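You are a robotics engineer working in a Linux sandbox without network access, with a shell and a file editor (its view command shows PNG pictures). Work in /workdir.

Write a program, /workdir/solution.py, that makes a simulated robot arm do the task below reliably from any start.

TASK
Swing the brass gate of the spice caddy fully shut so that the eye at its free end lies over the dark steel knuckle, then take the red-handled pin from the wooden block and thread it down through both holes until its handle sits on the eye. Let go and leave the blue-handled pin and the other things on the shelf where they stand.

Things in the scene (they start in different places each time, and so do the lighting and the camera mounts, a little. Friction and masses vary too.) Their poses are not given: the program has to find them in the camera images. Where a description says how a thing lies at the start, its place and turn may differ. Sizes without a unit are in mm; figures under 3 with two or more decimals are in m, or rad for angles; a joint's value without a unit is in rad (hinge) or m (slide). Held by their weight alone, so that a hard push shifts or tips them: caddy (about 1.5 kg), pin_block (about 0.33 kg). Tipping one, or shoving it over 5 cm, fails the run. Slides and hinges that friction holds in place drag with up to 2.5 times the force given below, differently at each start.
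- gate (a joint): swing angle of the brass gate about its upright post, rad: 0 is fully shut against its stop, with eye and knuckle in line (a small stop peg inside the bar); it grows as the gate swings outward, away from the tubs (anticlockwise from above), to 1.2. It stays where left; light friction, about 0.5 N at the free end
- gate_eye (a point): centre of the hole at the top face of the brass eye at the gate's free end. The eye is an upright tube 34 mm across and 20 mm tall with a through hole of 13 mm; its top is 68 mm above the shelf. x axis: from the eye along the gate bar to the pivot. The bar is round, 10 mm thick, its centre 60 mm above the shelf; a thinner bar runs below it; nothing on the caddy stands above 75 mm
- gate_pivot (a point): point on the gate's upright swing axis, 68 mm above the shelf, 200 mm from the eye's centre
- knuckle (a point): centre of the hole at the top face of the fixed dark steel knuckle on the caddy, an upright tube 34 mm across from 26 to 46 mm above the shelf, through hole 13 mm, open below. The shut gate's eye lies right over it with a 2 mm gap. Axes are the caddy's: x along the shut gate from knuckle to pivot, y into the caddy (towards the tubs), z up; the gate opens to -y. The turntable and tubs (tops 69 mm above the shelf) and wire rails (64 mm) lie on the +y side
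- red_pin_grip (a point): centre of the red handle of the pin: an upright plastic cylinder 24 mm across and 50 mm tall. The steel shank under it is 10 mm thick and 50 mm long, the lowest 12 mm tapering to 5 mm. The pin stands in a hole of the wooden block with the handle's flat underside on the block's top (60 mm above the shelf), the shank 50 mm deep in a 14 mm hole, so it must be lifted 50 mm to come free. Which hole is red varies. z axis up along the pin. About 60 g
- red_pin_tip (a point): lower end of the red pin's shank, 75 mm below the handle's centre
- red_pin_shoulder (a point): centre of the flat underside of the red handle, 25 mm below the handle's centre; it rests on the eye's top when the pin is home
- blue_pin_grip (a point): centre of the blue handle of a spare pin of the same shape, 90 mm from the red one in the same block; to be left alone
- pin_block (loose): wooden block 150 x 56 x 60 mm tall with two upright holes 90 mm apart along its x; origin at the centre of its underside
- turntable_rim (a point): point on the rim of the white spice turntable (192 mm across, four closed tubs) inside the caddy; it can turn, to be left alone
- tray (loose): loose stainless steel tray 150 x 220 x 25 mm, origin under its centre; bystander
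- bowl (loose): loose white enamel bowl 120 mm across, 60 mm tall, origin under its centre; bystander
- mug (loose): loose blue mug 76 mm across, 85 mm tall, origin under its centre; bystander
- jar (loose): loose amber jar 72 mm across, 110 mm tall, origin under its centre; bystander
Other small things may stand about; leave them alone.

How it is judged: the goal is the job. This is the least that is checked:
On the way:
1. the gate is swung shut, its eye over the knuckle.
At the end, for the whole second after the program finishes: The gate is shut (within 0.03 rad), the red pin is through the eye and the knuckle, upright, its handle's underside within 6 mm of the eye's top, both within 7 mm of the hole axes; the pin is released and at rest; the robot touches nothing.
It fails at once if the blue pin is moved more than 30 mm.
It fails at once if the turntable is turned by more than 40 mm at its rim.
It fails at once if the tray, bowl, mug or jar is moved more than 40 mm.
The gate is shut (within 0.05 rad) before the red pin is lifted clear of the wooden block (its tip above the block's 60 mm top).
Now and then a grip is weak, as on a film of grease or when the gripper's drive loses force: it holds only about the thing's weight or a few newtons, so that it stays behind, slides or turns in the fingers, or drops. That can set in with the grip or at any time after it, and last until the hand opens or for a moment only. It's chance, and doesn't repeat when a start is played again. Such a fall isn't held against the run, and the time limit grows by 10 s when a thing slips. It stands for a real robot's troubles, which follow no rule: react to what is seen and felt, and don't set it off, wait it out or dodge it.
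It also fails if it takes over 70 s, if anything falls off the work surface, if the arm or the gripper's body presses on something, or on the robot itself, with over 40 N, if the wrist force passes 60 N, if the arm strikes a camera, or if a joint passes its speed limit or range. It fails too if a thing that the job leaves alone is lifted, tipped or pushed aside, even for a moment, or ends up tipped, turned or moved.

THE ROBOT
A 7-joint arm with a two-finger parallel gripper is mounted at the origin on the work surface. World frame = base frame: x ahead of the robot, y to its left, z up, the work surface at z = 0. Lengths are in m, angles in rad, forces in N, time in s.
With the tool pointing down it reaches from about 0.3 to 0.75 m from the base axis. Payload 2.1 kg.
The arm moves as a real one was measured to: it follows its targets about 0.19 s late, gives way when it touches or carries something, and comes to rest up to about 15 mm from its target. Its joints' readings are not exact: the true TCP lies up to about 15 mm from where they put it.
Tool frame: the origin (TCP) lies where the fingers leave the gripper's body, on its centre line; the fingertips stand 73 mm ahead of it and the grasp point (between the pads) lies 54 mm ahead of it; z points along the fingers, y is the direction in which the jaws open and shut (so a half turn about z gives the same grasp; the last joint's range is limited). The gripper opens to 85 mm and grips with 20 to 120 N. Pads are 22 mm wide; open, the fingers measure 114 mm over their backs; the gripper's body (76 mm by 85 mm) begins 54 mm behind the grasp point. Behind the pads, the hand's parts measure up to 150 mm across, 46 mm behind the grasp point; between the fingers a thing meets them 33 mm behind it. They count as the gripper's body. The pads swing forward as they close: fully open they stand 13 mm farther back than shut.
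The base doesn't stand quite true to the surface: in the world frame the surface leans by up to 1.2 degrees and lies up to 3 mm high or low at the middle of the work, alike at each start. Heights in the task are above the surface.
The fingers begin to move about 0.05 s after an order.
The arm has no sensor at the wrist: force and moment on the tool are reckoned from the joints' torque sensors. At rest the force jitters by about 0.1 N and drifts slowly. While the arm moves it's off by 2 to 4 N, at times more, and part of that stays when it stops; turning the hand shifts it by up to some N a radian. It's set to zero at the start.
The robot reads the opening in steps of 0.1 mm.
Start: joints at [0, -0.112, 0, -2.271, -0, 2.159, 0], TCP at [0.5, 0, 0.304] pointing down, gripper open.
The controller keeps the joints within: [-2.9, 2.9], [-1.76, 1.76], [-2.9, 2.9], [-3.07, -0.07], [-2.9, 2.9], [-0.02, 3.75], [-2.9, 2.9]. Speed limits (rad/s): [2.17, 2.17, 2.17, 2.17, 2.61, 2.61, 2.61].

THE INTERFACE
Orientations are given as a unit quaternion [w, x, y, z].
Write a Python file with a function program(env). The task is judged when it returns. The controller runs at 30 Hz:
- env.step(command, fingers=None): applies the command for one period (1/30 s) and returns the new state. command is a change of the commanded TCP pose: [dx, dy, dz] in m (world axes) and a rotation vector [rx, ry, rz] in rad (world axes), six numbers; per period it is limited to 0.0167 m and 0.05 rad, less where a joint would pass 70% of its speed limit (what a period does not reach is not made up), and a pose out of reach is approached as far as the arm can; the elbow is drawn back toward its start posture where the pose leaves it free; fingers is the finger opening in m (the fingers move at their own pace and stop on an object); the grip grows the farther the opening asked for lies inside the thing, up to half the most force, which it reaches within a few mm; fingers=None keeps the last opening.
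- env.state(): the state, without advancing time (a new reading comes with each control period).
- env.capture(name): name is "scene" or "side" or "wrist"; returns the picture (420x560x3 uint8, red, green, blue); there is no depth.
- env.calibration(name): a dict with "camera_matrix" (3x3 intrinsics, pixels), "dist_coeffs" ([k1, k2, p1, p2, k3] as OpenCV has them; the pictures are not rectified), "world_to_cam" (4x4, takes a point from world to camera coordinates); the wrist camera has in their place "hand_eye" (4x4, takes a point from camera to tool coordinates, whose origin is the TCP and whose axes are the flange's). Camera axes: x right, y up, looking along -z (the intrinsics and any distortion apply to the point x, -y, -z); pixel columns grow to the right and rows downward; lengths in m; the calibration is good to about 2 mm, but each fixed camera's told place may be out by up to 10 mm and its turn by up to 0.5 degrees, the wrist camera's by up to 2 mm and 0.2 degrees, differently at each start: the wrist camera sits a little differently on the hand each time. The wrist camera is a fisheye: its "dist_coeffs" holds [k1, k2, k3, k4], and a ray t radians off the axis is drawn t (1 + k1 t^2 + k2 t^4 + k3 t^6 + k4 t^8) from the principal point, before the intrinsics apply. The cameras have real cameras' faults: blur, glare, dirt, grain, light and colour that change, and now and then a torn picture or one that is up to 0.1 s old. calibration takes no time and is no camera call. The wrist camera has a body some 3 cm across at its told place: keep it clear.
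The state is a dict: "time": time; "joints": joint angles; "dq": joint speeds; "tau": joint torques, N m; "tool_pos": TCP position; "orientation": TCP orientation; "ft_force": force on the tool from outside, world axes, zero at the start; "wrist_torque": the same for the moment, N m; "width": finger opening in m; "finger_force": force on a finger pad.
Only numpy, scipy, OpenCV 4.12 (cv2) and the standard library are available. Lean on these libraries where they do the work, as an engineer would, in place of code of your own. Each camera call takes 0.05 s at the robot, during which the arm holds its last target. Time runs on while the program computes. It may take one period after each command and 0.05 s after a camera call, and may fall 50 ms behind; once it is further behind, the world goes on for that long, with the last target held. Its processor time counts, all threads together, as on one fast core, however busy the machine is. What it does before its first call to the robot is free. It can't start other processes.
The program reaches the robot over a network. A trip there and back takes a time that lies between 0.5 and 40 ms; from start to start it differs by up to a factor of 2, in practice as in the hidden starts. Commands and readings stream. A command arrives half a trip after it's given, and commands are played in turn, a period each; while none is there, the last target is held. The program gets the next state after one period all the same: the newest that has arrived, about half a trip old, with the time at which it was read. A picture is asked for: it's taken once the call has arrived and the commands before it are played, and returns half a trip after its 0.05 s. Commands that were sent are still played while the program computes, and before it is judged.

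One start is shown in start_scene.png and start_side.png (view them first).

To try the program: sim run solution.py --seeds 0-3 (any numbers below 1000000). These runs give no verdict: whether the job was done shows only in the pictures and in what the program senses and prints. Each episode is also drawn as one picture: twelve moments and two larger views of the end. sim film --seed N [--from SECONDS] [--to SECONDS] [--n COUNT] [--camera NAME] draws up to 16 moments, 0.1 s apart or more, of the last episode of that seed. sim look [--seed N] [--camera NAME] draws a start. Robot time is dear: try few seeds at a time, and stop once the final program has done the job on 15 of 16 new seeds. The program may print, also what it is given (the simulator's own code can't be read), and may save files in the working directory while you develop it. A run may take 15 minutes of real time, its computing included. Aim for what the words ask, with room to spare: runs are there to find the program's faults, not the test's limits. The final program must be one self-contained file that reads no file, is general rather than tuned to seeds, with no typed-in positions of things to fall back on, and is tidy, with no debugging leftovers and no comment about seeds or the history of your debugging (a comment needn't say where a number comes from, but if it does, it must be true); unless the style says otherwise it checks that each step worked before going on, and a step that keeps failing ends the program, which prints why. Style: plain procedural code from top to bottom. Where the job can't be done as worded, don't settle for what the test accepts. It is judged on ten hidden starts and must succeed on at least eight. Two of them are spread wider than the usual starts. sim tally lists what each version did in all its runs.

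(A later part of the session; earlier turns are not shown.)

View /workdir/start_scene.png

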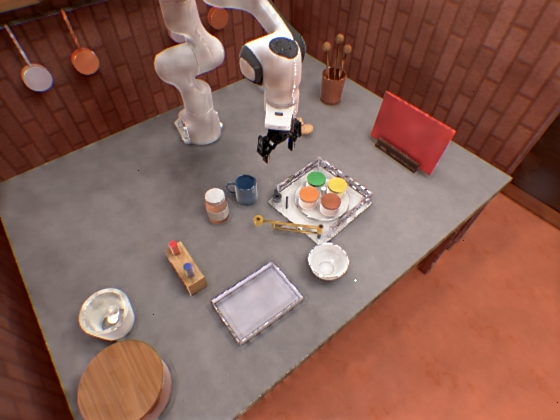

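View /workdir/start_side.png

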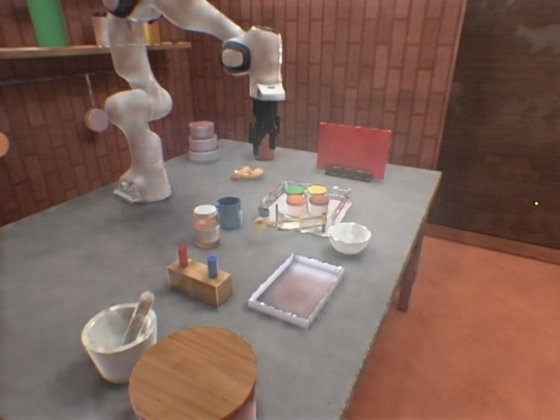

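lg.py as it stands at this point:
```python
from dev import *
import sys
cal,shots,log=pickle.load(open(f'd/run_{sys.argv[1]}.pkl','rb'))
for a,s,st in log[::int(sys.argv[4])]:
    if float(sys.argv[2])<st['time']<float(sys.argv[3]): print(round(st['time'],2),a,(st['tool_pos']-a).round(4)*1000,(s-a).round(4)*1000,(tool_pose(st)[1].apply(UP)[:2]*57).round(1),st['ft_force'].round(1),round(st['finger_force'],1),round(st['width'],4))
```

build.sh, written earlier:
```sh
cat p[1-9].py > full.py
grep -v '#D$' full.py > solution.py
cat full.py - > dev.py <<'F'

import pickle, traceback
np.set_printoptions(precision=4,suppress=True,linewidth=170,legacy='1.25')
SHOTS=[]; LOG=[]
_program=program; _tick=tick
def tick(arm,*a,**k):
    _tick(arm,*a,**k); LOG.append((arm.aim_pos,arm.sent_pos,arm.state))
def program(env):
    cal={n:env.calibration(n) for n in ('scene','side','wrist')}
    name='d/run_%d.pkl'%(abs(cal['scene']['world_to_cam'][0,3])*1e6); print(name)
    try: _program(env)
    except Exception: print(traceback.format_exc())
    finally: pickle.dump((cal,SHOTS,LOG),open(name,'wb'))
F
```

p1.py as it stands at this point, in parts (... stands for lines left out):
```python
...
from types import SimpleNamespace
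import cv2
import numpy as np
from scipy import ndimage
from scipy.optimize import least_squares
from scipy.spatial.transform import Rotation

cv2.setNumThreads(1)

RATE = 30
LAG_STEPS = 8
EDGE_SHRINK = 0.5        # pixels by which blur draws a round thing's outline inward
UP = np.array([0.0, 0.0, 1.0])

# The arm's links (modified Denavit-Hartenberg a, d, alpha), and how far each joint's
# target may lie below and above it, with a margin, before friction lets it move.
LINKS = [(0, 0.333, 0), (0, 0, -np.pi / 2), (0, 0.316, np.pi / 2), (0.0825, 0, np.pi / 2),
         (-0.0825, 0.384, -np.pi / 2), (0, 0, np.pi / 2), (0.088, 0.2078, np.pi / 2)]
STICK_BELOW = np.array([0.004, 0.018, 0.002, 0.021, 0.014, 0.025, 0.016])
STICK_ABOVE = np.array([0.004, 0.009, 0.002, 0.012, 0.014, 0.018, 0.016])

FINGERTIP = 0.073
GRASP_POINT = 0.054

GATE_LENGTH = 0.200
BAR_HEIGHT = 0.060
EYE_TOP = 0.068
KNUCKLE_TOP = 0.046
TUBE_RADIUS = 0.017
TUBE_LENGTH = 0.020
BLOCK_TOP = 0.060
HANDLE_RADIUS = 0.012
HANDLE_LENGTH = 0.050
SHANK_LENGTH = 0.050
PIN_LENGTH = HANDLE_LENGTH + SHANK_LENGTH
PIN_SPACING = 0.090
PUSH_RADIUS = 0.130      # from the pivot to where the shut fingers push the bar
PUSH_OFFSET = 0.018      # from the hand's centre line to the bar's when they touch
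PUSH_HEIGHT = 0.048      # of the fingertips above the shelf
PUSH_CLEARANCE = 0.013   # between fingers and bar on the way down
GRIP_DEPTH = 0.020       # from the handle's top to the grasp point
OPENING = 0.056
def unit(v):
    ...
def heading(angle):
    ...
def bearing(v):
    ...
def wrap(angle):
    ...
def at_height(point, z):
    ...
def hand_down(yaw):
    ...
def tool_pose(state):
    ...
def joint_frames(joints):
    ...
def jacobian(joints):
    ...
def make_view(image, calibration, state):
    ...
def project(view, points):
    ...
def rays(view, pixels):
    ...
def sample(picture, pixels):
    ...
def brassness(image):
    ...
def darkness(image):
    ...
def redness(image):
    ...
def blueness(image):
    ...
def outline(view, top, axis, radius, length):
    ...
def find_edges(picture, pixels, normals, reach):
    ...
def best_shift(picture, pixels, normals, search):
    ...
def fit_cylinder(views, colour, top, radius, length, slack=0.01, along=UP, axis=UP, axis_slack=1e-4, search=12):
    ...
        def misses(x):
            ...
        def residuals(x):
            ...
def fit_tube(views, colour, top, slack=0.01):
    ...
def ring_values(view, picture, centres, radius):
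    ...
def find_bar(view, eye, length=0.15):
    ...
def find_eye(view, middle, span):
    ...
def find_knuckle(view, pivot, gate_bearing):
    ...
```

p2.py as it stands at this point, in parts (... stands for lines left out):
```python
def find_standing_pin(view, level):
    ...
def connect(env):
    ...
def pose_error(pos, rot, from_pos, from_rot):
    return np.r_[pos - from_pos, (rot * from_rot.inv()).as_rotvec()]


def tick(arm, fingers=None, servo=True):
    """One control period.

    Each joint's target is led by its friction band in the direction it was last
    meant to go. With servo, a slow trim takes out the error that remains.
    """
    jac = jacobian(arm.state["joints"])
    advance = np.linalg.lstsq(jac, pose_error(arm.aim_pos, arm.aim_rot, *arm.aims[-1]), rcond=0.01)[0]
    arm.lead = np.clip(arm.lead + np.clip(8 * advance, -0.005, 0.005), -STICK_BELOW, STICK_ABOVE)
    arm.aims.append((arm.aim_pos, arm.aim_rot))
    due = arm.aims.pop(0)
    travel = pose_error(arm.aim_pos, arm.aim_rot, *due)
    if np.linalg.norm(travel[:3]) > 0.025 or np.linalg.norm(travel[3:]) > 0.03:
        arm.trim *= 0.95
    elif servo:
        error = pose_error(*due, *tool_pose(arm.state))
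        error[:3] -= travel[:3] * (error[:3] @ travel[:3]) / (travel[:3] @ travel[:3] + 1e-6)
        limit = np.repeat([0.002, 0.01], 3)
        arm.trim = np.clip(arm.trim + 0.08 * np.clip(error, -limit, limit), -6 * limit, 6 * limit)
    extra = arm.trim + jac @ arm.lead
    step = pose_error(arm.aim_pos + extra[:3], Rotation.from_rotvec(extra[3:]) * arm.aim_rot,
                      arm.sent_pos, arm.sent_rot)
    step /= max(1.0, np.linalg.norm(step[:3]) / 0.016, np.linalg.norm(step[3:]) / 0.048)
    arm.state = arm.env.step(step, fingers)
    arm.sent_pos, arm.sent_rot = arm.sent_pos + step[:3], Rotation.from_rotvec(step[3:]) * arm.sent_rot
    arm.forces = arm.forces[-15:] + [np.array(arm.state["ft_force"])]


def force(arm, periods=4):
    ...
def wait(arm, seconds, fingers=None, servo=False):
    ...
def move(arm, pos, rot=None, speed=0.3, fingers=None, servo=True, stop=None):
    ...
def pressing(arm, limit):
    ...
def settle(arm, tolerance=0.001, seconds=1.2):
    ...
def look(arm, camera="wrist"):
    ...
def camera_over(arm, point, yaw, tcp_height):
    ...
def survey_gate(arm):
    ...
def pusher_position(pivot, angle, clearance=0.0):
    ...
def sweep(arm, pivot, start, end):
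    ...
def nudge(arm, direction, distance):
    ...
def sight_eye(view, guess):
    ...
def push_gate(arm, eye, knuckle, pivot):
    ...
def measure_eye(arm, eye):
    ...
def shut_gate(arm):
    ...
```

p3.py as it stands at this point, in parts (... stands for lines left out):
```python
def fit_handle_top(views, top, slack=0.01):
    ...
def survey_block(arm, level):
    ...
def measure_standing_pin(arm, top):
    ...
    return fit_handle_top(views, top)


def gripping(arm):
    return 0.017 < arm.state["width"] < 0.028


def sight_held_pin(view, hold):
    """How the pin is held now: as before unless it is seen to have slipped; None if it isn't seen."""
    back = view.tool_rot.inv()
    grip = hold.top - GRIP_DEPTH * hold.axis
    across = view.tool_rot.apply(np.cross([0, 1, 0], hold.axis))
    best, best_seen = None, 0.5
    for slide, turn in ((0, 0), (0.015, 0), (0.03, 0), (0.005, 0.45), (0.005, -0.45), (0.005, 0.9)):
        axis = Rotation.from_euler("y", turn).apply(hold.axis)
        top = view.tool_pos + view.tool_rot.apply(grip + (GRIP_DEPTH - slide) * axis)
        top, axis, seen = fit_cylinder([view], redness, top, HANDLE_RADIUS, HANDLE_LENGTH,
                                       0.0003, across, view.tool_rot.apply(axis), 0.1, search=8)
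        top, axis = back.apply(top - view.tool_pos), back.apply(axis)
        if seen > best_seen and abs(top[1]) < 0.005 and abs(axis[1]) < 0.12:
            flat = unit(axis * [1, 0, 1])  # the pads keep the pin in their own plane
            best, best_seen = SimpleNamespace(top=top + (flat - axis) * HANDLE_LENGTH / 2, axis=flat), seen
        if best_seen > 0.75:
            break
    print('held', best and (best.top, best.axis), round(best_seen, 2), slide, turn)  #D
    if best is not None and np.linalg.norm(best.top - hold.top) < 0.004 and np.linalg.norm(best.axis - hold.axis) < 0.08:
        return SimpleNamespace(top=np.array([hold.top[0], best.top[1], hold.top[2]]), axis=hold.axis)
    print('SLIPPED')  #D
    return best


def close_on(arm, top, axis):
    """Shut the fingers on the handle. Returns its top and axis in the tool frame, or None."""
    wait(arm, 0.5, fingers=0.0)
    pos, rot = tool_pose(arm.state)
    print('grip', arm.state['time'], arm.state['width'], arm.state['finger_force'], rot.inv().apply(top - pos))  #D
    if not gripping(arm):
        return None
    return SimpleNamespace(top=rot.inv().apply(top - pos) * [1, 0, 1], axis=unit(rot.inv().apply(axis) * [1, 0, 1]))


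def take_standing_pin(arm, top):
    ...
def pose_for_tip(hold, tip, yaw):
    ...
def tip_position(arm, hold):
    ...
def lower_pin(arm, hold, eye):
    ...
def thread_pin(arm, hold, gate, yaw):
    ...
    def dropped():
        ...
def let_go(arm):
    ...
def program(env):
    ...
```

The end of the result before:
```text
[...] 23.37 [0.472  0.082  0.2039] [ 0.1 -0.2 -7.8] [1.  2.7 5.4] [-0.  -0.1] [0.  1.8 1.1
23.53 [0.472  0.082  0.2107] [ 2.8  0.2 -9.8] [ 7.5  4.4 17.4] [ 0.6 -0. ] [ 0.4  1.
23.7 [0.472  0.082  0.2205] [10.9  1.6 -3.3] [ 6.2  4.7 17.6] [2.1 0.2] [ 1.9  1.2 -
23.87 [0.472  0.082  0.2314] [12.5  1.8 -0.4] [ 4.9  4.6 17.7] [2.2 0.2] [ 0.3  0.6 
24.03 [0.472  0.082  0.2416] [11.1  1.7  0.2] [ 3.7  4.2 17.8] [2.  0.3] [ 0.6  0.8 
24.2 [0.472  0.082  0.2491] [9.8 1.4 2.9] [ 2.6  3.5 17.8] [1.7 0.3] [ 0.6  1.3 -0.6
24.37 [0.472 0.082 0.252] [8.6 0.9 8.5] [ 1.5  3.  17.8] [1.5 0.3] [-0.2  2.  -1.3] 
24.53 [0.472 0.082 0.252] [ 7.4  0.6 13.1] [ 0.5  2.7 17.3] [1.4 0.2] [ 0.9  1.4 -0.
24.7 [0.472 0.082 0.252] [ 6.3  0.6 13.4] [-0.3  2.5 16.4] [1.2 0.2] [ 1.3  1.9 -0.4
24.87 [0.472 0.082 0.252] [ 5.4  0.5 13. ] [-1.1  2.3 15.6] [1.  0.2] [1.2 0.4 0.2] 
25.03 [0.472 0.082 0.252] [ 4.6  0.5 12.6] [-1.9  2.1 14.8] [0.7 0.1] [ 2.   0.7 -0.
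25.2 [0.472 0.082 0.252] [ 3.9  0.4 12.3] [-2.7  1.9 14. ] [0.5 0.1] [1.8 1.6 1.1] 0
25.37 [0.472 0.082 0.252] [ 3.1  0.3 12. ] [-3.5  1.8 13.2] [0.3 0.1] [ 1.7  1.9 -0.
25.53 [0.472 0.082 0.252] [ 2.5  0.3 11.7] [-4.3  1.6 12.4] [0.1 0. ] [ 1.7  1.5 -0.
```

```bash
cd /workdir; cat > t6.py <<'E'
from dev import *
import glob
cal,shots,log=pickle.load(open(glob.glob('d/probe*')[0],'rb'))
for kx in (400,750):
  T=[];D=[]
  for i,(s,st) in enumerate(log[3:]):
    s=log[i+1][0]
    J=jacobian(st['joints']); K=J.T@np.diag([kx]*3+[15]*3)@J+np.diag([40,30,50,25,35,25,10])
    e=np.r_[s-st['tool_pos'],(hand_down(0)*tool_pose(st)[1].inv()).as_rotvec()]
    T.append(K@np.linalg.pinv(J)@e); D.append(st['dq'])
    if kx==400 and i%6==0 and abs(st['dq']).max()<.06: print(T[-1].round(2),(st['dq']*1000).round())
  T=np.array(T);D=np.array(D); slow=abs(D).max(1)<.05
  for j in range(7): print(kx,j,[(np.percentile(T[m,j],[20,50,80]).round(2),m.sum()) for m in (slow&(D[:,j]>.004),slow&(D[:,j]<-.004)) if m.any()])
E
python t6.py
```

```text
[-0.43  0.22 -0.46 -0.12 -0.1  -0.06 -0.04] [ 0.  0.  0. -0. -1. -1. -0.]
[ 0.69  0.63  1.13  0.28  1.17 -1.23 -0.34] [  1.  40.  15.  50.   1. -18.   0.]
[-0.1   0.66  0.31  0.03  1.02 -1.23 -0.26] [-31.   1.  44.   9.  -1.  -7.   0.]
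[-0.21  0.7   0.17 -0.04  0.91 -1.24 -0.24] [-47.   2.  44.   3.   1.  -1.  -0.]
[-0.11  0.66  0.23 -0.01  0.83 -1.23 -0.24] [-43.   2.  43.   1.   1.   1.  -1.]
[ 0.04  0.67  0.33 -0.04  0.72 -1.24 -0.21] [-5.  2.  6.  1.  2.  0.  0.]
[-0.63  0.72 -1.09  0.45 -0.79 -0.11  0.4 ] [-1. 13. -9. 17.  0.  1. -0.]
[-0.43  0.8  -0.89  0.28 -0.76 -0.17  0.38] [ 1.  0. -3.  4.  0. -0. -1.]
[-0.3   0.83 -0.76  0.24 -0.74 -0.18  0.37] [ 0. -1. -4. -0. -0. -1. -1.]
[-0.18  0.83 -0.63  0.24 -0.71 -0.18  0.36] [ 0. -0. -3.  0.  0. -1.  1.]
[ 0.54  0.81  0.07  0.24 -0.6  -0.18  0.38] [-0. -1. -1. -1. -1.  0. -0.]
[-0.66  1.   -1.19  0.32 -0.81 -0.54  0.42] [ 8. 20.  0. 20.  1.  1. 15.]
[-0.21  0.9  -0.72  0.22 -0.73 -0.59  0.37] [  1.   4. -15.   4.   1.  -1.   0.]
[ 0.14  0.93 -0.36  0.17 -0.66 -0.61  0.34] [ 2. -1. -5.  0. -1. -0. -0.]
[ 0.31  0.92 -0.18  0.17 -0.62 -0.61  0.33] [ 14.   0. -17.   1.   1.  -1.   0.]
[ 0.29  0.91 -0.13  0.17 -0.5  -0.61  0.31] [ 5. -1. -5. -0. -0.  1.  0.]
[-0.68  2.64 -1.05 -2.66 -0.61 -0.68  0.23] [  5.  13. -21.  -1.  -1.  -2.  -2.]
[-0.1  -1.41  0.06 -1.05 -0.12  0.39 -0.31] [  0.  -1.  -5. -33.  -0.  28.  -8.]
[-0.1  -1.15  0.05 -1.19 -0.12  0.31 -0.3 ] [  0. -15.   1.  -1.   0.   0.  -1.]
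[-0.09 -0.79  0.06 -1.44 -0.11  0.23 -0.3 ] [ 0. -2.  0. -1.  0.  0. -2.]
[-0.09 -0.76  0.06 -1.47 -0.11  0.22 -0.29] [ 1. -0.  0. -0.  1.  1.  2.]
[-0.09 -0.75  0.06 -1.48 -0.11  0.21 -0.29] [ 1.  0.  0. -1. -1. -2.  0.]
[ 0.89 -0.76  1.   -1.37  0.    0.24 -0.22] [ 1.  1. -1. -1.  1.  2.  1.]
[ 1.56 -0.73  1.61 -1.25  0.12  0.27 -0.11] [28. -1. -1. -1. -2.  1. -1.]
[ 1.52 -0.72  1.5  -1.13  0.2   0.29  0.07] [36. -1. -0. -0.  0. -0.  1.]
[ 0.4  -0.71  0.37 -1.13  0.16  0.29  0.16] [19.  1.  0.  0.  1. -1.  1.]
[-0.76 -0.74 -0.74 -1.24  0.03  0.26  0.08] [ -1.  -0. -12.  -0.  -0.   0.   1.]
[-1.12 -0.75 -1.   -1.38 -0.    0.23 -0.07] [ -0.   2. -31.   1.  -1.  -0.  -0.]
[-1.03 -0.75 -0.81 -1.28  0.01  0.26 -0.23] [ -9.  -0. -22.   1.  -0.   1.   1.]
[-0.45 -0.63 -0.2  -0.19  0.07  0.47 -0.29] [-2.  1. -6.  2.  1. -1. -1.]
[-0.51 -0.46 -0.26  0.85  0.05  0.67 -0.3 ] [ 0.  1. -0.  8.  0.  1. -0.]
[-0.56  0.25 -0.3   1.16  0.05  0.61 -0.3 ] [-0.  1. -4. 33.  0.  1. -3.]
[-0.39  0.77 -0.13 -0.36  0.09  0.18 -0.29] [-1. -0. -1. -2.  1. -3.  0.]
[-0.27  0.64 -0.01 -1.45  0.11 -0.03 -0.29] [-2. -0. -1. -1.  1.  0. -1.]
[-0.15  0.31  0.11 -2.28  0.12 -0.15 -0.28] [ -1.   1.  -1. -19.  -1.  -1.  -1.]
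[-0.07 -1.04  0.18 -1.49  0.14  0.02 -0.28] [ -1.  -1.  -0. -17.  -1.  -2.  -1.]
[-0.09 -1.9   0.17 -0.88  0.14 -0.12 -0.28] [  0. -28.  -1.  -0.  -0.  -1.   0.]
[-0.07 -1.73  0.19 -1.04  0.15 -0.53 -0.28] [ -0. -39.  -1.   0.   0.  -1.   1.]
[-0.07 -1.17  0.18 -1.46  0.15 -0.91 -0.28] [ -1. -32.   0.   0.  -1.  -1.   0.]
[-0.08  0.44  0.17 -2.52  0.15 -0.91 -0.28] [  0.  -0.  -2. -16.   1.   0.   1.]
[-0.08  0.89  0.16 -2.35  0.15 -0.48 -0.28] [ -0.  -1.   0. -31.   0.  -1.  -0.]
400 0 [(array([0.27, 0.92, 1.53]), 36), (array([-0.66, -0.15,  0.01]), 35)]
400 1 [(array([0.72, 0.91, 1.25]), 20), (array([-1.8 , -1.55, -0.96]), 30)]
400 2 [(array([0.18, 0.24, 0.77]), 29), (array([-1.  , -0.72, -0.26]), 70)]
400 3 [(array([0.14, 0.34, 0.83]), 37), (array([-2.48, -2.29, -2.  ]), 28)]
400 4 []
400 5 [(array([0.39, 0.39, 0.39]), 3), (array([-1.23, -1.23, -1.23]), 8)]
400 6 [(array([0.41, 0.42, 0.46]), 7), (array([-0.31, -0.31, -0.29]), 4)]
750 0 [(array([0.36, 1.65, 2.65]), 36), (array([-1.14, -0.12,  0.17]), 35)]
750 1 [(array([0.95, 1.19, 1.82]), 20), (array([-2.59, -2.15, -1.04]), 30)]
750 2 [(array([0.2 , 0.28, 1.21]), 29), (array([-1.73, -1.04, -0.35]), 70)]
750 3 [(array([0.12, 0.36, 1.34]), 37), (array([-3.97, -3.68, -3.15]), 28)]
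750 4 []
750 5 [(array([0.07, 0.08, 0.08]), 3), (array([-1.28, -1.26, -1.25]), 8)]
750 6 [(array([0.41, 0.42, 0.46]), 7), (array([-0.31, -0.31, -0.29]), 4)]
```

```bash
cd /workdir; python - <<'E'
s=open('p1.py').read()
a=s.index("# The arm's links"); b=s.index("FINGERTIP =")
s=s[:a]+'''# The arm: its links (modified Denavit-Hartenberg a, d, alpha), a model of its stiffness,
# and the torques, with a margin, between which friction holds each joint still.
LINKS = [(0, 0.333, 0), (0, 0, -np.pi / 2), (0, 0.316, np.pi / 2), (0.0825, 0, np.pi / 2),
         (-0.0825, 0.384, -np.pi / 2), (0, 0, np.pi / 2), (0.088, 0.2078, np.pi / 2)]
TOOL_STIFFNESS = np.diag([400.0, 400, 400, 15, 15, 15])
JOINT_STIFFNESS = np.diag([40.0, 30, 50, 25, 35, 25, 10])
FRICTION_LOW = -np.array([0.55, 0.9, 0.5, 1.7, 0.55, 0.95, 0.25])
FRICTION_HIGH = np.array([0.55, 0.65, 0.5, 0.2, 0.55, 0.25, 0.3])

'''+s[b:]
s=s.replace("LAG_STEPS = 8","LAG_STEPS = 7")
open('p1.py','w').write(s)
s=open('p2.py').read()
s=s.replace("np.clip(8 * advance, -0.005, 0.005), -STICK_BELOW, STICK_ABOVE)","np.clip(500 * advance, -0.5, 0.5), FRICTION_LOW, FRICTION_HIGH)")
s=s.replace("jac @ arm.lead","jac @ np.linalg.solve(jac.T @ TOOL_STIFFNESS @ jac + JOINT_STIFFNESS, arm.lead)")
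s=s.replace("""Each joint's target is led by its friction band in the direction it was last
    meant to go.""","""The target is led so far that each joint's friction is overcome in the direction it
    was last meant to go.""")
open('p2.py','w').write(s)
E
tail -8 probe.py > tail.txt; sh build.sh; cat dev.py tail.txt > probe.py; head -1 tail.txt
sim run probe.py --seeds 1; python lg.py 366354 1.5 30 5 | cut -c1-84
```

```text
def _program(env):
seed 1: ran (27.35 s)
  peaks (forces smoothed over 0.04 s; joint_speed as a share of its limit): {'wrist_N': 1.32, 'joint_speed': 0.29}
  printed:
    d/run_366354.pkl
seed 1 drawn, picture: /workdir/pics/film_20_1.png
1 run
1.52 [ 0.5    -0.3957  0.2902] [-8.7 31.5  4.3] [-0.8 -1.7 -0.3] [ 0.1 -0.5] [1.2 1.
1.69 [ 0.5  -0.4   0.29] [-7.8  6.9  1.7] [-0.7 -1.6 -0.4] [-0.1 -0.6] [0.8 0.4 0.3]
1.86 [ 0.5  -0.4   0.29] [-5.1 -3.3 -0.7] [-0.7 -1.6 -0.4] [-0.3 -0.5] [-1.7  0.7 -0
2.02 [ 0.5  -0.4   0.29] [-1.5 -1.9 -1.2] [-0.8 -1.6 -0.4] [-0.1 -0.4] [0.6 1.2 0.8]
2.19 [ 0.5  -0.4   0.29] [ 0.1 -0.6 -0.8] [-0.8 -1.6 -0.4] [ 0.  -0.2] [-0.7  0.2 -1
2.36 [ 0.5  -0.4   0.29] [ 0.3 -0.8 -0.9] [-0.8 -1.6 -0.4] [ 0.2 -0. ] [-0.5  0.7 -1
2.52 [ 0.5  -0.4   0.29] [ 0.3 -0.9 -1. ] [-0.8 -1.6 -0.4] [0.3 0.2] [-1.1  1.2 -1.2
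2.9 [ 0.5    -0.4     0.2898] [ 0.9 -0.6 -1.1] [-1.  -1.5 -0.8] [0.5 0.4] [-1.4  1.6
3.07 [ 0.4987 -0.4     0.285 ] [ 2.2 -0.5  3.7] [-4.1  0.7 -3.8] [0.5 0.5] [-1.1  1.
3.23 [ 0.4964 -0.4     0.2755] [3.1 0.4 9.6] [-4.5  0.7 -3.6] [0.4 0.7] [0.9 0.8 0.2
3.4 [ 0.4936 -0.4     0.2645] [ 2.7  0.8 12.4] [-4.7  0.6 -3.6] [0.3 0.6] [-0.1  0.4
3.57 [ 0.4913 -0.4     0.255 ] [ 1.3  1.2 11.6] [-4.4  0.2 -3.6] [0.2 0.4] [1.4 1.3 
3.73 [ 0.49   -0.4     0.2502] [-0.4  1.3  6.7] [-3.8 -0.2 -3.7] [0.1 0.3] [ 1.   1.
3.9 [ 0.49 -0.4   0.25] [-1.8  1.2  0.4] [-3.  -0.7 -3.8] [-0.1  0.1] [-0.2  1.4  0.
4.07 [ 0.49 -0.4   0.25] [-1.7  1.1 -0.9] [-2.3 -1.1 -3.6] [-0.1  0.1] [-0.   1.9  0
4.23 [ 0.49 -0.4   0.25] [-1.3  1.1 -0.8] [-1.7 -1.5 -3.3] [-0.  0.] [0.  1.4 0. ] 0
4.4 [ 0.49 -0.4   0.25] [-1.2  1.1 -0.9] [-1.2 -2.  -2.9] [-0. -0.] [-0.8  1.8 -0.2]
4.57 [ 0.49 -0.4   0.25] [-1.1  1.  -0.9] [-0.7 -2.4 -2.6] [-0. -0.] [-0.6  1.4 -0.6
4.73 [ 0.49 -0.4   0.25] [-1.1  1.  -1.1] [-0.3 -2.7 -2.2] [-0.  0.] [-0.9  1.4 -0.3
4.9 [ 0.49 -0.4   0.25] [-1.2  1.  -1.2] [ 0.2 -3.1 -1.7] [-0.  0.] [-0.7  1.4  0.3]
5.07 [ 0.49 -0.4   0.25] [-1.2  1.  -1.2] [ 0.4 -3.3 -1.5] [-0.  0.] [-0.7  1.1  0.1
5.23 [ 0.49 -0.4   0.25] [-1.   0.8 -1. ] [ 0.4 -3.3 -1.5] [ 0. -0.] [-0.4  2.   0.8
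5.4 [ 0.49 -0.4   0.25] [-1.   0.8 -1. ] [ 0.4 -3.3 -1.5] [ 0. -0.] [-0.4  1.8  0.9]
5.57 [ 0.49 -0.4   0.25] [-0.9  0.8 -1. ] [ 0.4 -3.3 -1.5] [ 0. -0.] [-0.4  1.8  1. 
5.73 [ 0.49 -0.4   0.25] [-0.9  0.8 -1. ] [ 0.4 -3.3 -1.5] [ 0. -0.] [-0.6  1.8  1. 
5.9 [ 0.49 -0.4   0.25] [-0.9  0.8 -1. ] [ 0.4 -3.3 -1.5] [ 0. -0.] [-0.7  1.7  1. ]
6.28 [ 0.4903 -0.3997  0.2496] [-1.2  0.5 -0.6] [ 1.2 -2.6 -1.4] [ 0. -0.] [-1.1  1.
6.44 [ 0.4917 -0.3983  0.2474] [-2.3 -0.6  1.6] [ 3.5 -0.5 -1.1] [-0.1 -0.1] [-1.   
6.61 [ 0.492 -0.398  0.247] [-0.1  2.2  1.9] [ 3.8 -0.9 -1.3] [-0.2 -0.2] [ 1.   1. 
6.78 [ 0.492 -0.398  0.247] [1.3 3.8 1.7] [ 3.5 -1.7 -1.9] [-0.2 -0.2] [0.4 0.8 0.6]
6.94 [ 0.492 -0.398  0.247] [1.3 3.6 1.2] [ 2.9 -2.5 -2.5] [-0.2 -0.2] [1.2 1.5 0.7]
7.11 [ 0.492 -0.398  0.247] [0.9 2.9 0.5] [ 2.4 -3.3 -2.9] [-0.2 -0.2] [0.9 0.8 0.5]
7.28 [ 0.492 -0.398  0.247] [ 0.4  2.1 -0.1] [ 2.2 -4.1 -3. ] [-0.1 -0.2] [0.4 0.4 0
7.44 [ 0.492 -0.398  0.247] [ 0.   1.6 -0.2] [ 2.1 -4.8 -2.9] [-0.1 -0.2] [-0.5  0.5
7.61 [ 0.492 -0.398  0.247] [-0.2  1.1 -0.2] [ 2.1 -5.4 -2.8] [-0.1 -0.1] [-0.4  1. 
7.78 [ 0.492  -0.398   0.2466] [-0.2  0.5  0.3] [ 2.2 -5.7 -2.7] [-0.  -0.1] [0.8 0.
7.94 [ 0.492  -0.398   0.2443] [-0.2  0.1  2.5] [ 2.3 -5.9 -2.7] [-0.  -0.1] [1.  0.
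8.11 [ 0.492  -0.398   0.2405] [-0.1 -0.2  4.7] [ 2.3 -6.  -2.7] [-0. -0.] [1.  0.7 
8.28 [ 0.492  -0.398   0.2359] [ 0.3 -0.8  6.2] [ 2.2 -5.9 -2.7] [0. 0.] [-0.4  0.6 
8.44 [ 0.492  -0.398   0.2312] [ 0.9 -1.3  6.6] [ 1.9 -5.6 -2.7] [0. 0.] [-0.2  1.2 
8.61 [ 0.492  -0.398   0.2268] [ 1.6 -1.9  6.3] [ 1.3 -5.  -2.6] [0.  0.1] [-0.3  1.
8.78 [ 0.492  -0.398   0.2236] [ 2.2 -2.4  5.4] [ 0.5 -4.3 -2.6] [0.  0.1] [0.4 1.9 
8.94 [ 0.492 -0.398  0.222] [ 2.5 -2.5  3.6] [-0.4 -3.5 -2.6] [0.  0.1] [-0.2  0.9  
9.11 [ 0.492 -0.398  0.222] [ 2.  -2.3  1.5] [-1.2 -2.7 -2.9] [0.  0.1] [ 0.3 -0.1  
9.28 [ 0.492 -0.398  0.222] [ 1.6 -1.9  0.4] [-1.9 -1.9 -3.3] [0.  0.1] [0.4 0.7 0.5
9.44 [ 0.492 -0.398  0.222] [ 1.2 -1.6 -0.5] [-2.5 -1.2 -3.3] [0.  0.1] [0.5 0.4 0.9
9.61 [ 0.492 -0.398  0.222] [ 1.  -1.3 -1.4] [-2.9 -0.6 -2.9] [0.  0.1] [0.7 1.  1.4
9.78 [ 0.492 -0.398  0.222] [ 0.8 -1.2 -1.7] [-3.3 -0.1 -2.3] [0.  0.1] [0.3 1.1 1.8
9.94 [ 0.492 -0.398  0.222] [ 0.8 -1.1 -1.9] [-3.6  0.4 -1.6] [0.  0.1] [0.1 0.9 1.5
10.11 [ 0.492 -0.398  0.222] [ 0.8 -1.1 -1.9] [-4.   0.8 -0.8] [0.  0.1] [0.  0.8 1.
10.28 [ 0.492 -0.398  0.222] [ 0.9 -1.1 -1.9] [-4.1  1.  -0.5] [0.  0.1] [0.1 0.6 1.
10.44 [ 0.492 -0.398  0.222] [ 0.9 -1.  -1.9] [-4.1  1.  -0.5] [0.  0.1] [0.4 0.7 1.
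10.61 [ 0.492  -0.398   0.2221] [ 0.9 -1.  -2. ] [-4.4  1.3  0.1] [0.  0.1] [0.6 0.9
10.78 [ 0.492  -0.398   0.2261] [ 1.1 -0.9 -5.6] [-4.7  1.7  7.1] [0.  0.1] [0.4 0.6
10.94 [ 0.492  -0.398   0.2343] [ 1.6 -1.  -8.6] [-4.3  1.5  7.4] [ 0.3 -0.1] [ 0.7 
11.11 [ 0.492  -0.398   0.2448] [  0.9  -0.3 -10.4] [-4.8  1.9  7.3] [ 0.3 -0.2] [ 0
11.28 [ 0.492  -0.398   0.2557] [ -0.    0.2 -10.5] [-5.1  2.   7.3] [ 0.  -0.3] [ 0
11.44 [ 0.492 -0.398  0.265] [-0.5  0.4 -8.5] [-5.1  1.8  7.3] [-0.2 -0.4] [ 0.3 -0.
11.61 [ 0.492  -0.398   0.2709] [-0.7  0.4 -4.3] [-5.   1.6  7.2] [-0.2 -0.4] [ 0.3 
11.78 [ 0.492 -0.398  0.272] [-0.4  0.4  1.6] [-4.8  1.5  7.1] [-0.2 -0.4] [-0.1  0.
11.94 [ 0.492 -0.398  0.272] [-0.2  0.4  3.7] [-4.7  1.3  6.5] [-0.2 -0.4] [ 0.5 -0.
12.11 [ 0.492 -0.398  0.272] [-0.3  0.5  3.7] [-4.6  1.2  5.7] [-0.2 -0.4] [ 0.5 -0.
12.28 [ 0.492 -0.398  0.272] [-0.3  0.6  3.6] [-4.4  0.9  4.9] [-0.2 -0.4] [ 0.6 -0.
12.44 [ 0.492 -0.398  0.272] [-0.4  0.6  3.6] [-4.3  0.7  4.1] [-0.2 -0.4] [ 0.4 -0.
12.61 [ 0.492 -0.398  0.272] [-0.5  0.4  3.7] [-4.1  0.5  3.3] [-0.2 -0.4] [ 0.3 -0.
12.78 [ 0.492 -0.398  0.272] [-0.7  0.2  3.6] [-3.9  0.3  2.5] [-0.2 -0.3] [-0.3  0.
12.94 [ 0.492  -0.3976  0.272 ] [-0.8 -0.4  3.6] [-4.5  1.1  0.9] [-0.2 -0.3] [0.3 0
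13.11 [ 0.4916 -0.3832  0.2719] [ -0.6 -14.3   3.1] [-5.8  2.9 -2.7] [-0.2 -0.2] [ 0
13.28 [ 0.4908 -0.3515  0.2718] [  0.6 -37.3  -2.7] [-5.5  3.4 -2.2] [-0.4  0.1] [1.
13.44 [ 0.4897 -0.3062  0.2716] [  3.9 -58.2  -6.8] [-5.3  3.9 -1.6] [-0.4  0.5] [ 0
13.61 [ 0.4883 -0.2512  0.2714] [  9.4 -69.1  -6. ] [-5.4  4.1 -1.1] [-0.3  0.7] [ 0
13.78 [ 0.4868 -0.1904  0.2711] [ 13.1 -72.5  -3.9] [-5.6  4.2 -0.8] [-0.3  0.7] [ 2
13.94 [ 0.4852 -0.1276  0.2709] [ 13.2 -72.2  -2.6] [-5.8  4.5 -0.6] [-0.4  0.4] [ 1
14.11 [ 0.4837 -0.0668  0.2706] [ 10.9 -68.6  -1.9] [-6.2  4.2 -0.5] [-0.4  0.2] [ 1
14.28 [ 0.4823 -0.0118  0.2704] [  7.5 -60.9  -1.3] [-6.6  3.6 -0.4] [-0.3  0. ] [-1
14.44 [0.4812 0.0335 0.2702] [  3.8 -49.7  -0.7] [-7.   3.  -0.4] [-0.2 -0.2] [-0.6 
14.61 [0.4804 0.0652 0.2701] [  0.5 -35.2  -0.3] [-6.5  2.4 -0.2] [-0.  -0.4] [ 1.3 
14.78 [0.48   0.0796 0.27  ] [ -2.4 -17.   -0.3] [-0.4  2.9 -0.7] [ 0.  -0.6] [ 0.4 
14.94 [0.48 0.08 0.27] [-3.8 -1.6  0.3] [ 0.   3.  -0.7] [ 0.1 -0.6] [-0.9  1.5  0.3
15.11 [0.48 0.08 0.27] [-2.7  0.7  0.8] [-0.   2.9 -0.7] [ 0.2 -0.4] [-0.  -1.7  0.8
15.28 [0.48 0.08 0.27] [-1.9 -1.2  0.4] [ 0.   2.9 -0.7] [ 0.1 -0.3] [ 0.   0.6 -1.4
15.44 [0.48 0.08 0.27] [-1.7 -1.5  0. ] [ 0.   2.9 -0.7] [ 0.1 -0.1] [ 0.8  0.5 -0.6
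15.61 [0.48 0.08 0.27] [-1.8 -0.9  0.1] [ 0.   2.9 -0.7] [ 0. -0.] [ 0.2 -0.  -1.2] 
15.78 [0.48 0.08 0.27] [-1.8 -0.5  0.2] [ 0.1  2.9 -0.7] [0.  0.1] [-0.4  0.4 -1.4] 
16.16 [0.4797 0.08   0.2686] [-1.5 -0.1  1.6] [-1.3  2.5 -4. ] [0.  0.2] [-1.2 -0.2 
16.32 [0.4779 0.08   0.2615] [0.1 0.2 7.6] [-2.3  1.8 -5. ] [-0.1  0.3] [-0.4  0.8 -
16.49 [0.4753 0.08   0.2511] [ 1.9  0.8 12.3] [-1.6  1.2 -5.2] [-0.   0.3] [0.3 1.  
16.66 [0.4726 0.08   0.2404] [ 2.8  0.7 12.7] [-1.5  0.9 -5.2] [ 0.  -0.1] [-0.1  1.
16.82 [0.4706 0.08   0.2324] [2.4 0.5 9. ] [-1.6  0.6 -5.1] [-0.  -0.2] [-0.3  1.1  
16.99 [0.47 0.08 0.23] [0.8 0.1 2.1] [-1.7  0.5 -4.9] [-0.1 -0.2] [-0.2  0.2  0.8] 0
17.16 [0.47 0.08 0.23] [-0.4 -0.2 -1.9] [-1.8  0.5 -4.6] [-0.2 -0.1] [0.3 1.8 1.2] 0
17.32 [0.47 0.08 0.23] [-0.2 -0.2 -2. ] [-1.7  0.6 -3.8] [-0.1 -0.1] [0.4 1.8 0.9] 0
17.49 [0.47 0.08 0.23] [-0.  -0.1 -1.8] [-1.6  0.7 -3. ] [-0.1 -0. ] [0.7 1.6 0.9] 0
17.66 [0.47 0.08 0.23] [-0.  -0.  -1.8] [-1.6  0.7 -2.3] [-0.1 -0. ] [0.3 1.6 0.6] 0
17.82 [0.47 0.08 0.23] [-0.   0.1 -1.7] [-1.6  0.7 -1.5] [-0.1  0. ] [0.4 2.3 0.8] 0
17.99 [0.47 0.08 0.23] [ 0.   0.2 -1.7] [-1.6  0.6 -0.8] [-0.1  0.1] [0.1 2.1 0.7] 0
18.16 [0.47 0.08 0.23] [ 0.   0.2 -1.6] [-1.6  0.5 -0.2] [-0.1  0.1] [0.2 1.9 0.9] 0
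18.32 [0.47 0.08 0.23] [ 0.   0.2 -1.6] [-1.6  0.5 -0.2] [-0.1  0.1] [0.2 1.5 1. ] 0
18.49 [0.47 0.08 0.23] [ 0.   0.2 -1.6] [-1.6  0.5 -0.2] [-0.1  0.1] [-0.   1.6  1. 
18.66 [0.47 0.08 0.23] [ 0.   0.1 -1.6] [-1.6  0.5 -0.2] [-0.1  0.1] [0.2 1.5 1. ] 0
18.82 [0.47 0.08 0.23] [ 0.   0.1 -1.6] [-1.6  0.5 -0.1] [-0.1  0.1] [0.2 1.4 1. ] 0
18.99 [0.47 0.08 0.23] [ 0.   0.1 -1.6] [-1.6  0.5 -0.1] [-0.1  0.1] [0.3 1.2 1. ] 0
19.16 [0.47 0.08 0.23] [ 0.   0.1 -1.6] [-1.6  0.5 -0.1] [-0.1  0.1] [0.2 1.1 1. ] 0
19.53 [0.4708 0.0808 0.2287] [-0.8 -0.6 -0.3] [1.6 1.1 1.3] [-0.   0.1] [0.5 0.8 0.8
19.7 [0.472 0.082 0.227] [-1.4 -1.3  2.1] [4.5 1.7 2.4] [0. 0.] [-1.4 -0.   0.6] 0.0
19.87 [0.472 0.082 0.227] [0.9 0.1 4.3] [4.3 1.6 1.9] [0.3 0.1] [ 0.2 -0.8 -1.2] 0.0
20.03 [0.472 0.082 0.227] [1.4 0.6 4.2] [3.8 1.4 1.1] [0.3 0.1] [-0.1 -0.5 -0.5] 0.0
20.2 [0.472 0.082 0.227] [1.3 0.4 3.2] [3.2 1.2 0.3] [0.2 0.1] [-0.1  0.3 -0. ] 0.0 
20.37 [0.472 0.082 0.227] [1.1 0.1 2.3] [ 2.7  1.1 -0.5] [0.1 0. ] [-0.   0.7 -1.2] 
20.53 [0.472 0.082 0.227] [1.  0.1 1.6] [ 2.3  1.1 -1.3] [0. 0.] [ 0.9  0.2 -0.4] 0.
20.7 [0.472 0.082 0.227] [0.8 0.1 1. ] [ 1.9  1.  -1.8] [-0.  0.] [ 0.7 -0.9  0.8] 0
20.87 [0.472  0.082  0.2268] [0.7 0.1 0.7] [ 1.4  0.9 -2.2] [-0.1 -0. ] [ 0.4 -1.1  
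21.03 [0.472  0.082  0.2249] [0.6 0.1 2.3] [-1.5  0.4 -3. ] [-0.1 -0. ] [ 0.4 -0.8  
21.2 [0.472  0.082  0.2214] [ 0.2 -0.   4.9] [-4.8 -0.2 -4. ] [-0.2 -0.1] [ 2.4 -0.6
21.37 [0.472  0.082  0.2169] [-1.9 -0.5  5.6] [-4.6 -0.2 -4. ] [-0.1 -0.1] [0.3 0.7 
21.53 [0.472  0.082  0.2121] [-3.3 -0.7  5.9] [-3.8  0.  -3.9] [-0.  -0.1] [1.3 1.5 
21.7 [0.472  0.082  0.2076] [-3.  -0.6  5.9] [-3.1  0.3 -3.9] [ 0.1 -0. ] [-0.6  0.6
21.87 [0.472  0.082  0.2041] [-2.2 -0.4  4.9] [-2.3  0.5 -3.8] [0. 0.] [0.4 1.5 1.2]
22.03 [0.472  0.082  0.2022] [-1.6 -0.3  2.8] [-1.6  0.6 -3.8] [0. 0.] [ 0.4  0.6 -0
22.2 [0.472 0.082 0.202] [-1.2 -0.2  0.3] [-1.1  0.7 -3.8] [-0.  0.] [0.3 0.3 0.1] 0
22.37 [0.472 0.082 0.202] [-1.1 -0.2 -0.7] [-0.6  0.8 -3.6] [-0.1  0. ] [0.7 0.6 1. 
22.53 [0.472 0.082 0.202] [-1.  -0.1 -0.6] [-0.2  0.8 -3.3] [-0.  0.] [0.4 0.7 1.2] 
22.7 [0.472 0.082 0.202] [-0.9 -0.1 -0.5] [ 0.2  0.9 -3.1] [-0.  0.] [0.3 0.9 1.2] 0
22.87 [0.472 0.082 0.202] [-0.9 -0.1 -0.6] [ 0.6  0.9 -2.9] [0. 0.] [0.6 0.9 1.3] 0.
23.03 [0.472 0.082 0.202] [-0.9 -0.2 -0.5] [ 0.9  1.  -2.7] [0. 0.] [0.4 1.1 1.5] 0.
23.2 [0.472 0.082 0.202] [-0.9 -0.2 -0.5] [ 1.3  1.  -2.5] [0. 0.] [0.4 1.3 1.5] 0.0
23.37 [0.472 0.082 0.202] [-0.9 -0.2 -0.5] [ 1.5  1.1 -2.3] [0. 0.] [0.5 1.1 1.5] 0.
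23.53 [0.472 0.082 0.202] [-0.9 -0.1 -0.6] [ 1.5  1.1 -2.3] [0. 0.] [0.5 1.2 1.5] 0.
23.7 [0.472 0.082 0.202] [-0.9 -0.1 -0.5] [ 1.5  1.1 -2.3] [0. 0.] [0.5 1.3 1.4] 0.0
23.87 [0.472  0.082  0.2049] [-0.8 -0.1 -3.4] [0.1 0.7 5.5] [0. 0.] [0.1 1.2 1.2] 0.
24.03 [0.472  0.082  0.2124] [ 1.9  0.4 -8.1] [3.2 1.  6.2] [0.3 0.1] [-0.1  1.1 -1.
24.2 [0.472  0.082  0.2226] [  6.2   0.8 -11.3] [2.3 0.7 6.2] [0.2 0. ] [ 0.4  1.3 -
24.37 [0.472  0.082  0.2335] [  7.8   0.2 -13.2] [1.4 0.6 6.2] [-0. -0.] [-0.1  2.2 
24.53 [0.472  0.082  0.2433] [  7.6  -0.3 -12.1] [0.5 0.6 6.1] [-0.1 -0.1] [ 1.1  1.
24.7 [0.472  0.082  0.2501] [ 6.6 -0.3 -8. ] [-0.4  0.7  6.1] [ 0.  -0.1] [ 0.4  2.2
24.87 [0.472 0.082 0.252] [ 5.5 -0.2 -1.9] [-1.3  0.8  6.1] [ 0.1 -0.1] [ 1.  -0.6  
25.03 [0.472 0.082 0.252] [ 4.6 -0.   1.8] [-2.2  0.9  5.8] [ 0.2 -0.1] [ 1.6  0.7 -
25.2 [0.472 0.082 0.252] [4.3 0.1 2.1] [-3.   0.9  5. ] [ 0.1 -0.1] [ 1.6  1.3 -0.1]
25.37 [0.472 0.082 0.252] [ 4. -0.  2.] [-3.8  0.9  4.2] [ 0.1 -0.1] [ 1.6  1.7 -0.6
25.53 [0.472 0.082 0.252] [3.9 0.  1.9] [-4.6  0.9  3.4] [ 0.  -0.1] [ 1.7  1.6 -0.5
25.7 [0.472 0.082 0.252] [3.8 0.  1.9] [-5.4  0.9  2.6] [ 0.  -0.1] [ 2.   1.8 -0.5]
25.87 [0.472 0.082 0.252] [3.5 0.  1.6] [-6.2  0.8  1.9] [-0.  -0.1] [ 1.6  2.  -0.5
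26.03 [0.472 0.082 0.252] [ 2.7 -0.   0.8] [-7.   0.8  1.4] [-0.1 -0.1] [ 2.2  0.4 -
```

```bash
cd /workdir; python - <<'E'
s=open('p3.py').read()
a=s.index("def sight_held_pin"); b=s.index("def close_on")
s=s[:a]+'''def slipped(hold, slides, turns):
    """Tops and axes of the held pin after sliding out of, and turning between, the pads."""
    axes = Rotation.from_rotvec(np.outer(turns, [0, 1, 0])).apply(hold.axis)
    return hold.top - GRIP_DEPTH * hold.axis + (GRIP_DEPTH - slides)[:, None] * axes, axes


def end_scores(view, tops, axes):
    """How well both ends of the handle show in the picture, for poses given in the tool frame."""
    tops, axes = view.tool_pos + view.tool_rot.apply(tops), view.tool_rot.apply(axes)
    side = unit(np.cross(axes, view.origin - tops))[:, None]
    near = np.cross(side, axes[:, None])
    angles = np.linspace(-1.1, 1.1, 9)[:, None]
    scores = []
    for centres, outward in ((tops, axes), (tops - HANDLE_LENGTH * axes, -axes)):
        facing = np.sign(((view.origin - centres) * outward).sum(axis=1))[:, None, None]
        spokes = np.sin(angles) * side - facing * np.cos(angles) * near
        pixels = project(view, centres[:, None] + HANDLE_RADIUS * spokes)
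        normals = unit(np.gradient(pixels, axis=1))[..., ::-1] * [1, -1]
        away = pixels - project(view, centres - outward * HANDLE_LENGTH / 2)[:, None]
        normals *= np.sign((normals * away).sum(axis=-1, keepdims=True))
        deep, inside, outside, beyond = (sample(view.image, pixels + k * normals) for k in (-3.5, -1, 1, 3.5))
        step = np.sqrt(np.linalg.norm(inside - outside, axis=-1)).mean(axis=1)
        red_in, red_out = (np.maximum(part[..., 0] - part[..., 1], 0).mean(axis=1) / (part.mean(axis=(1, 2)) + 20)
                           for part in (deep, beyond))
        scores.append(step * np.clip((red_in + 0.01) / (red_in + red_out + 0.04), 0, 0.6))
    return np.sqrt(scores[0] * scores[1])


def sight_held_pin(view, hold):
    """How the pin is held now, allowing for a slide or a turn between the pads."""
    slides, turns = (part.ravel() for part in np.meshgrid(np.arange(-14, 42) * 0.001, np.arange(-20, 21) * 0.03))
    scores = end_scores(view, *slipped(hold, slides, turns))
    unmoved = (np.abs(slides) < 0.0035) & (np.abs(turns) < 0.07)
    best = np.argmax(scores * np.where(unmoved, 1.12, 1 - 0.4 * np.abs(turns)))
    ratio = scores[unmoved].max() / scores[~unmoved].max()  #D
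    slides, turns = (part.ravel() for part in np.meshgrid(slides[best] + np.linspace(-0.0015, 0.0015, 13),
                                                         turns[best] + np.linspace(-0.045, 0.045, 19)))
    tops, axes = slipped(hold, slides, turns)
    scores = end_scores(view, tops, axes)
    best = np.argmax(scores)
    print('held', round(slides[best] * 1000, 1), round(turns[best], 3), round(scores[best], 2), round(ratio, 2), 'tip', tops[best] - PIN_LENGTH * axes[best])  #D
    return SimpleNamespace(top=tops[best], axis=axes[best])


'''+s[b:]
open('p3.py','w').write(s)
E
sh build.sh; cat > t7.py <<'E'
from dev import *
import glob,time
for f in sorted(glob.glob('d/run*')):
    cal,shots,log=pickle.load(open(f,'rb')); print(f)
    for i,s in enumerate(shots):
        if .015<s[1]['width']<.03:
            t=time.time(); print(' ',i,round(s[1]['tool_pos'][2],2),end=' '); sight_held_pin(make_view(s[2],cal[s[0]],s[1]),SimpleNamespace(top=np.array([-.001,.0005,.0335]),axis=-UP)); dt=time.time()-t
print(dt)
E
python t7.py
```

```text
d/run_297984.pkl
  12 0.18 held -1.2 0.045 3.9 1.07 tip [0.0025 0.0005 0.1322]
  13 0.27 held -2.3 0.055 4.9 1.03 tip [0.0033 0.0005 0.1311]
  14 0.22 held -2.0 0.07 5.25 1.02 tip [0.0045 0.0005 0.1313]
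  15 0.2 held -2.0 0.075 5.17 1.0 tip [0.0048 0.0005 0.1313]
  16 0.24 held -2.0 0.07 5.17 1.02 tip [0.0045 0.0005 0.1313]
  17 0.22 held -1.8 0.06 5.21 1.01 tip [0.0037 0.0005 0.1316]
  18 0.2 held -2.0 0.075 5.01 1.0 tip [0.0048 0.0005 0.1313]
  19 0.24 held -1.8 0.07 5.14 1.0 tip [0.0045 0.0005 0.1316]
  20 0.22 held -2.0 0.075 5.1 1.01 tip [0.0048 0.0005 0.1313]
  21 0.15 held 0.2 -0.105 5.23 0.95 tip [-0.0094  0.0005  0.1333]
d/run_305746.pkl
  12 0.18 held -1.0 0.03 3.54 1.08 tip [0.0014 0.0005 0.1325]
  13 0.27 held -2.0 0.075 3.74 1.0 tip [0.0048 0.0005 0.1313]
  14 0.22 held -2.0 0.085 3.57 0.98 tip [0.0056 0.0005 0.1312]
  15 0.16 held -1.8 0.07 3.26 0.85 tip [0.0045 0.0005 0.1316]
d/run_316959.pkl
  12 0.18 held -1.5 0.05 4.33 1.03 tip [0.0029 0.0005 0.1319]
  13 0.27 held -1.2 0.06 4.82 1.04 tip [0.0037 0.0005 0.1321]
  14 0.22 held -1.2 0.065 4.9 1.01 tip [0.0041 0.0005 0.1321]
  15 0.21 held -1.5 0.055 4.83 1.0 tip [0.0033 0.0005 0.1319]
  16 0.24 held -1.5 0.07 4.56 1.0 tip [0.0045 0.0005 0.1318]
  17 0.22 held -1.5 0.055 4.79 1.02 tip [0.0033 0.0005 0.1319]
  18 0.21 held -1.8 0.06 4.93 1.01 tip [0.0037 0.0005 0.1316]
  19 0.24 held -1.5 0.055 4.61 1.01 tip [0.0033 0.0005 0.1319]
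  20 0.22 held -1.5 0.055 4.83 1.03 tip [0.0033 0.0005 0.1319]
  21 0.16 held -0.5 0.07 3.88 0.87 tip [0.0046 0.0005 0.1328]
d/run_336440.pkl
  10 0.23 held -0.2 0.045 4.23 1.05 tip [0.0026 0.0005 0.1332]
  11 0.23 held 0.0 0.05 5.09 1.05 tip [0.003  0.0005 0.1334]
  12 0.22 held 0.0 0.055 4.9 1.04 tip [0.0034 0.0005 0.1334]
  13 0.16 held -0.2 0.05 4.18 0.9 tip [0.003  0.0005 0.1332]
d/run_339969.pkl
  13 0.18 held -1.8 0.04 2.85 1.08 tip [0.0021 0.0005 0.1317]
  14 0.27 held -1.8 0.045 4.01 1.05 tip [0.0025 0.0005 0.1317]
  15 0.21 held -1.8 0.065 3.83 1.02 tip [0.0041 0.0005 0.1316]
  16 0.15 held 0.5 -0.215 3.53 0.73 tip [-0.0182  0.0005  0.1321]
d/run_343074.pkl
  10 0.23 held -1.8 0.0 3.45 1.21 tip [-0.001   0.0005  0.1318]
  11 0.23 held -0.5 -0.02 3.6 1.12 tip [-0.0026  0.0005  0.133 ]
  12 0.22 held -1.0 0.015 3.45 1.16 tip [0.0002 0.0005 0.1325]
  13 0.15 held -1.0 0.015 3.34 0.88 tip [0.0002 0.0005 0.1325]
d/run_347725.pkl
  12 0.18 held 27.8 -0.1 3.43 0.5 tip [-0.0118  0.0005  0.1607]
  16 0.18 held 0.5 0.005 3.82 1.11 tip [-0.0006  0.0005  0.134 ]
  17 0.27 held 3.5 0.085 5.19 0.99 tip [0.0061 0.0005 0.1367]
  18 0.22 held 3.8 0.065 5.02 0.99 tip [0.0044 0.0005 0.1371]
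  19 0.16 held 5.0 -0.175 5.06 0.7 tip [-0.0158  0.0005  0.1372]
d/run_366354.pkl
d/run_368230.pkl
  12 0.18 held -2.8 0.07 1.39 0.94 tip [0.0044 0.0005 0.1306]
  16 0.18 held 0.0 0.03 2.75 1.09 tip [0.0014 0.0005 0.1335]
  17 0.27 held -0.2 0.045 2.85 1.05 tip [0.0026 0.0005 0.1332]
  18 0.22 held -0.5 0.065 2.54 1.02 tip [0.0042 0.0005 0.1328]
  19 0.15 held 0.8 0.05 2.6 0.9 tip [0.003  0.0005 0.1341]
d/run_369887.pkl
  12 0.18 held 29.2 -0.015 2.71 0.45 tip [-0.0026  0.0005  0.1627]
  16 0.18 held -2.3 0.03 3.03 1.12 tip [0.0013 0.0005 0.1312]
  17 0.27 held -2.8 0.055 3.23 1.02 tip [0.0032 0.0005 0.1306]
  18 0.22 held -2.5 0.045 3.54 1.0 tip [0.0025 0.0005 0.1309]
  19 0.16 held 0.0 -0.21 3.87 0.77 tip [-0.0177  0.0005  0.1317]
d/run_370652.pkl
  12 0.17 held -0.5 0.065 3.53 0.89 tip [0.0042 0.0005 0.1328]
  13 0.25 held 0.0 0.055 4.72 1.04 tip [0.0034 0.0005 0.1334]
  14 0.23 held -0.5 0.065 4.96 1.02 tip [0.0042 0.0005 0.1328]
  15 0.17 held 1.8 -0.15 5.31 0.76 tip [-0.0132  0.0005  0.1343]
  16 0.25 held -1.8 0.065 5.22 1.01 tip [0.0041 0.0005 0.1316]
  17 0.25 held -0.2 0.07 5.47 1.01 tip [0.0046 0.0005 0.1331]
  18 0.16 held 0.0 0.07 4.43 1.01 tip [0.0046 0.0005 0.1333]
  19 0.25 held -0.5 0.07 4.52 1.01 tip [0.0046 0.0005 0.1328]
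  20 0.21 held -0.8 0.07 4.56 1.0 tip [0.0045 0.0005 0.1326]
  21 0.2 held -0.5 0.07 5.27 1.0 tip [0.0046 0.0005 0.1328]
  22 0.24 held -1.0 0.065 4.91 1.01 tip [0.0041 0.0005 0.1323]
  23 0.21 held -1.0 0.07 4.86 1.0 tip [0.0045 0.0005 0.1323]
  24 0.2 held -0.5 0.08 5.28 1.0 tip [0.0054 0.0005 0.1327]
d/run_371990.pkl
  10 0.23 held -1.0 0.065 2.69 1.03 tip [0.0041 0.0005 0.1323]
  11 0.23 held -0.5 0.03 3.14 1.07 tip [0.0014 0.0005 0.133 ]
  12 0.22 held -0.5 0.055 3.11 0.96 tip [0.0034 0.0005 0.1329]
  13 0.16 held -1.0 0.055 2.89 0.9 tip [0.0033 0.0005 0.1324]
0.015607118606567383
```

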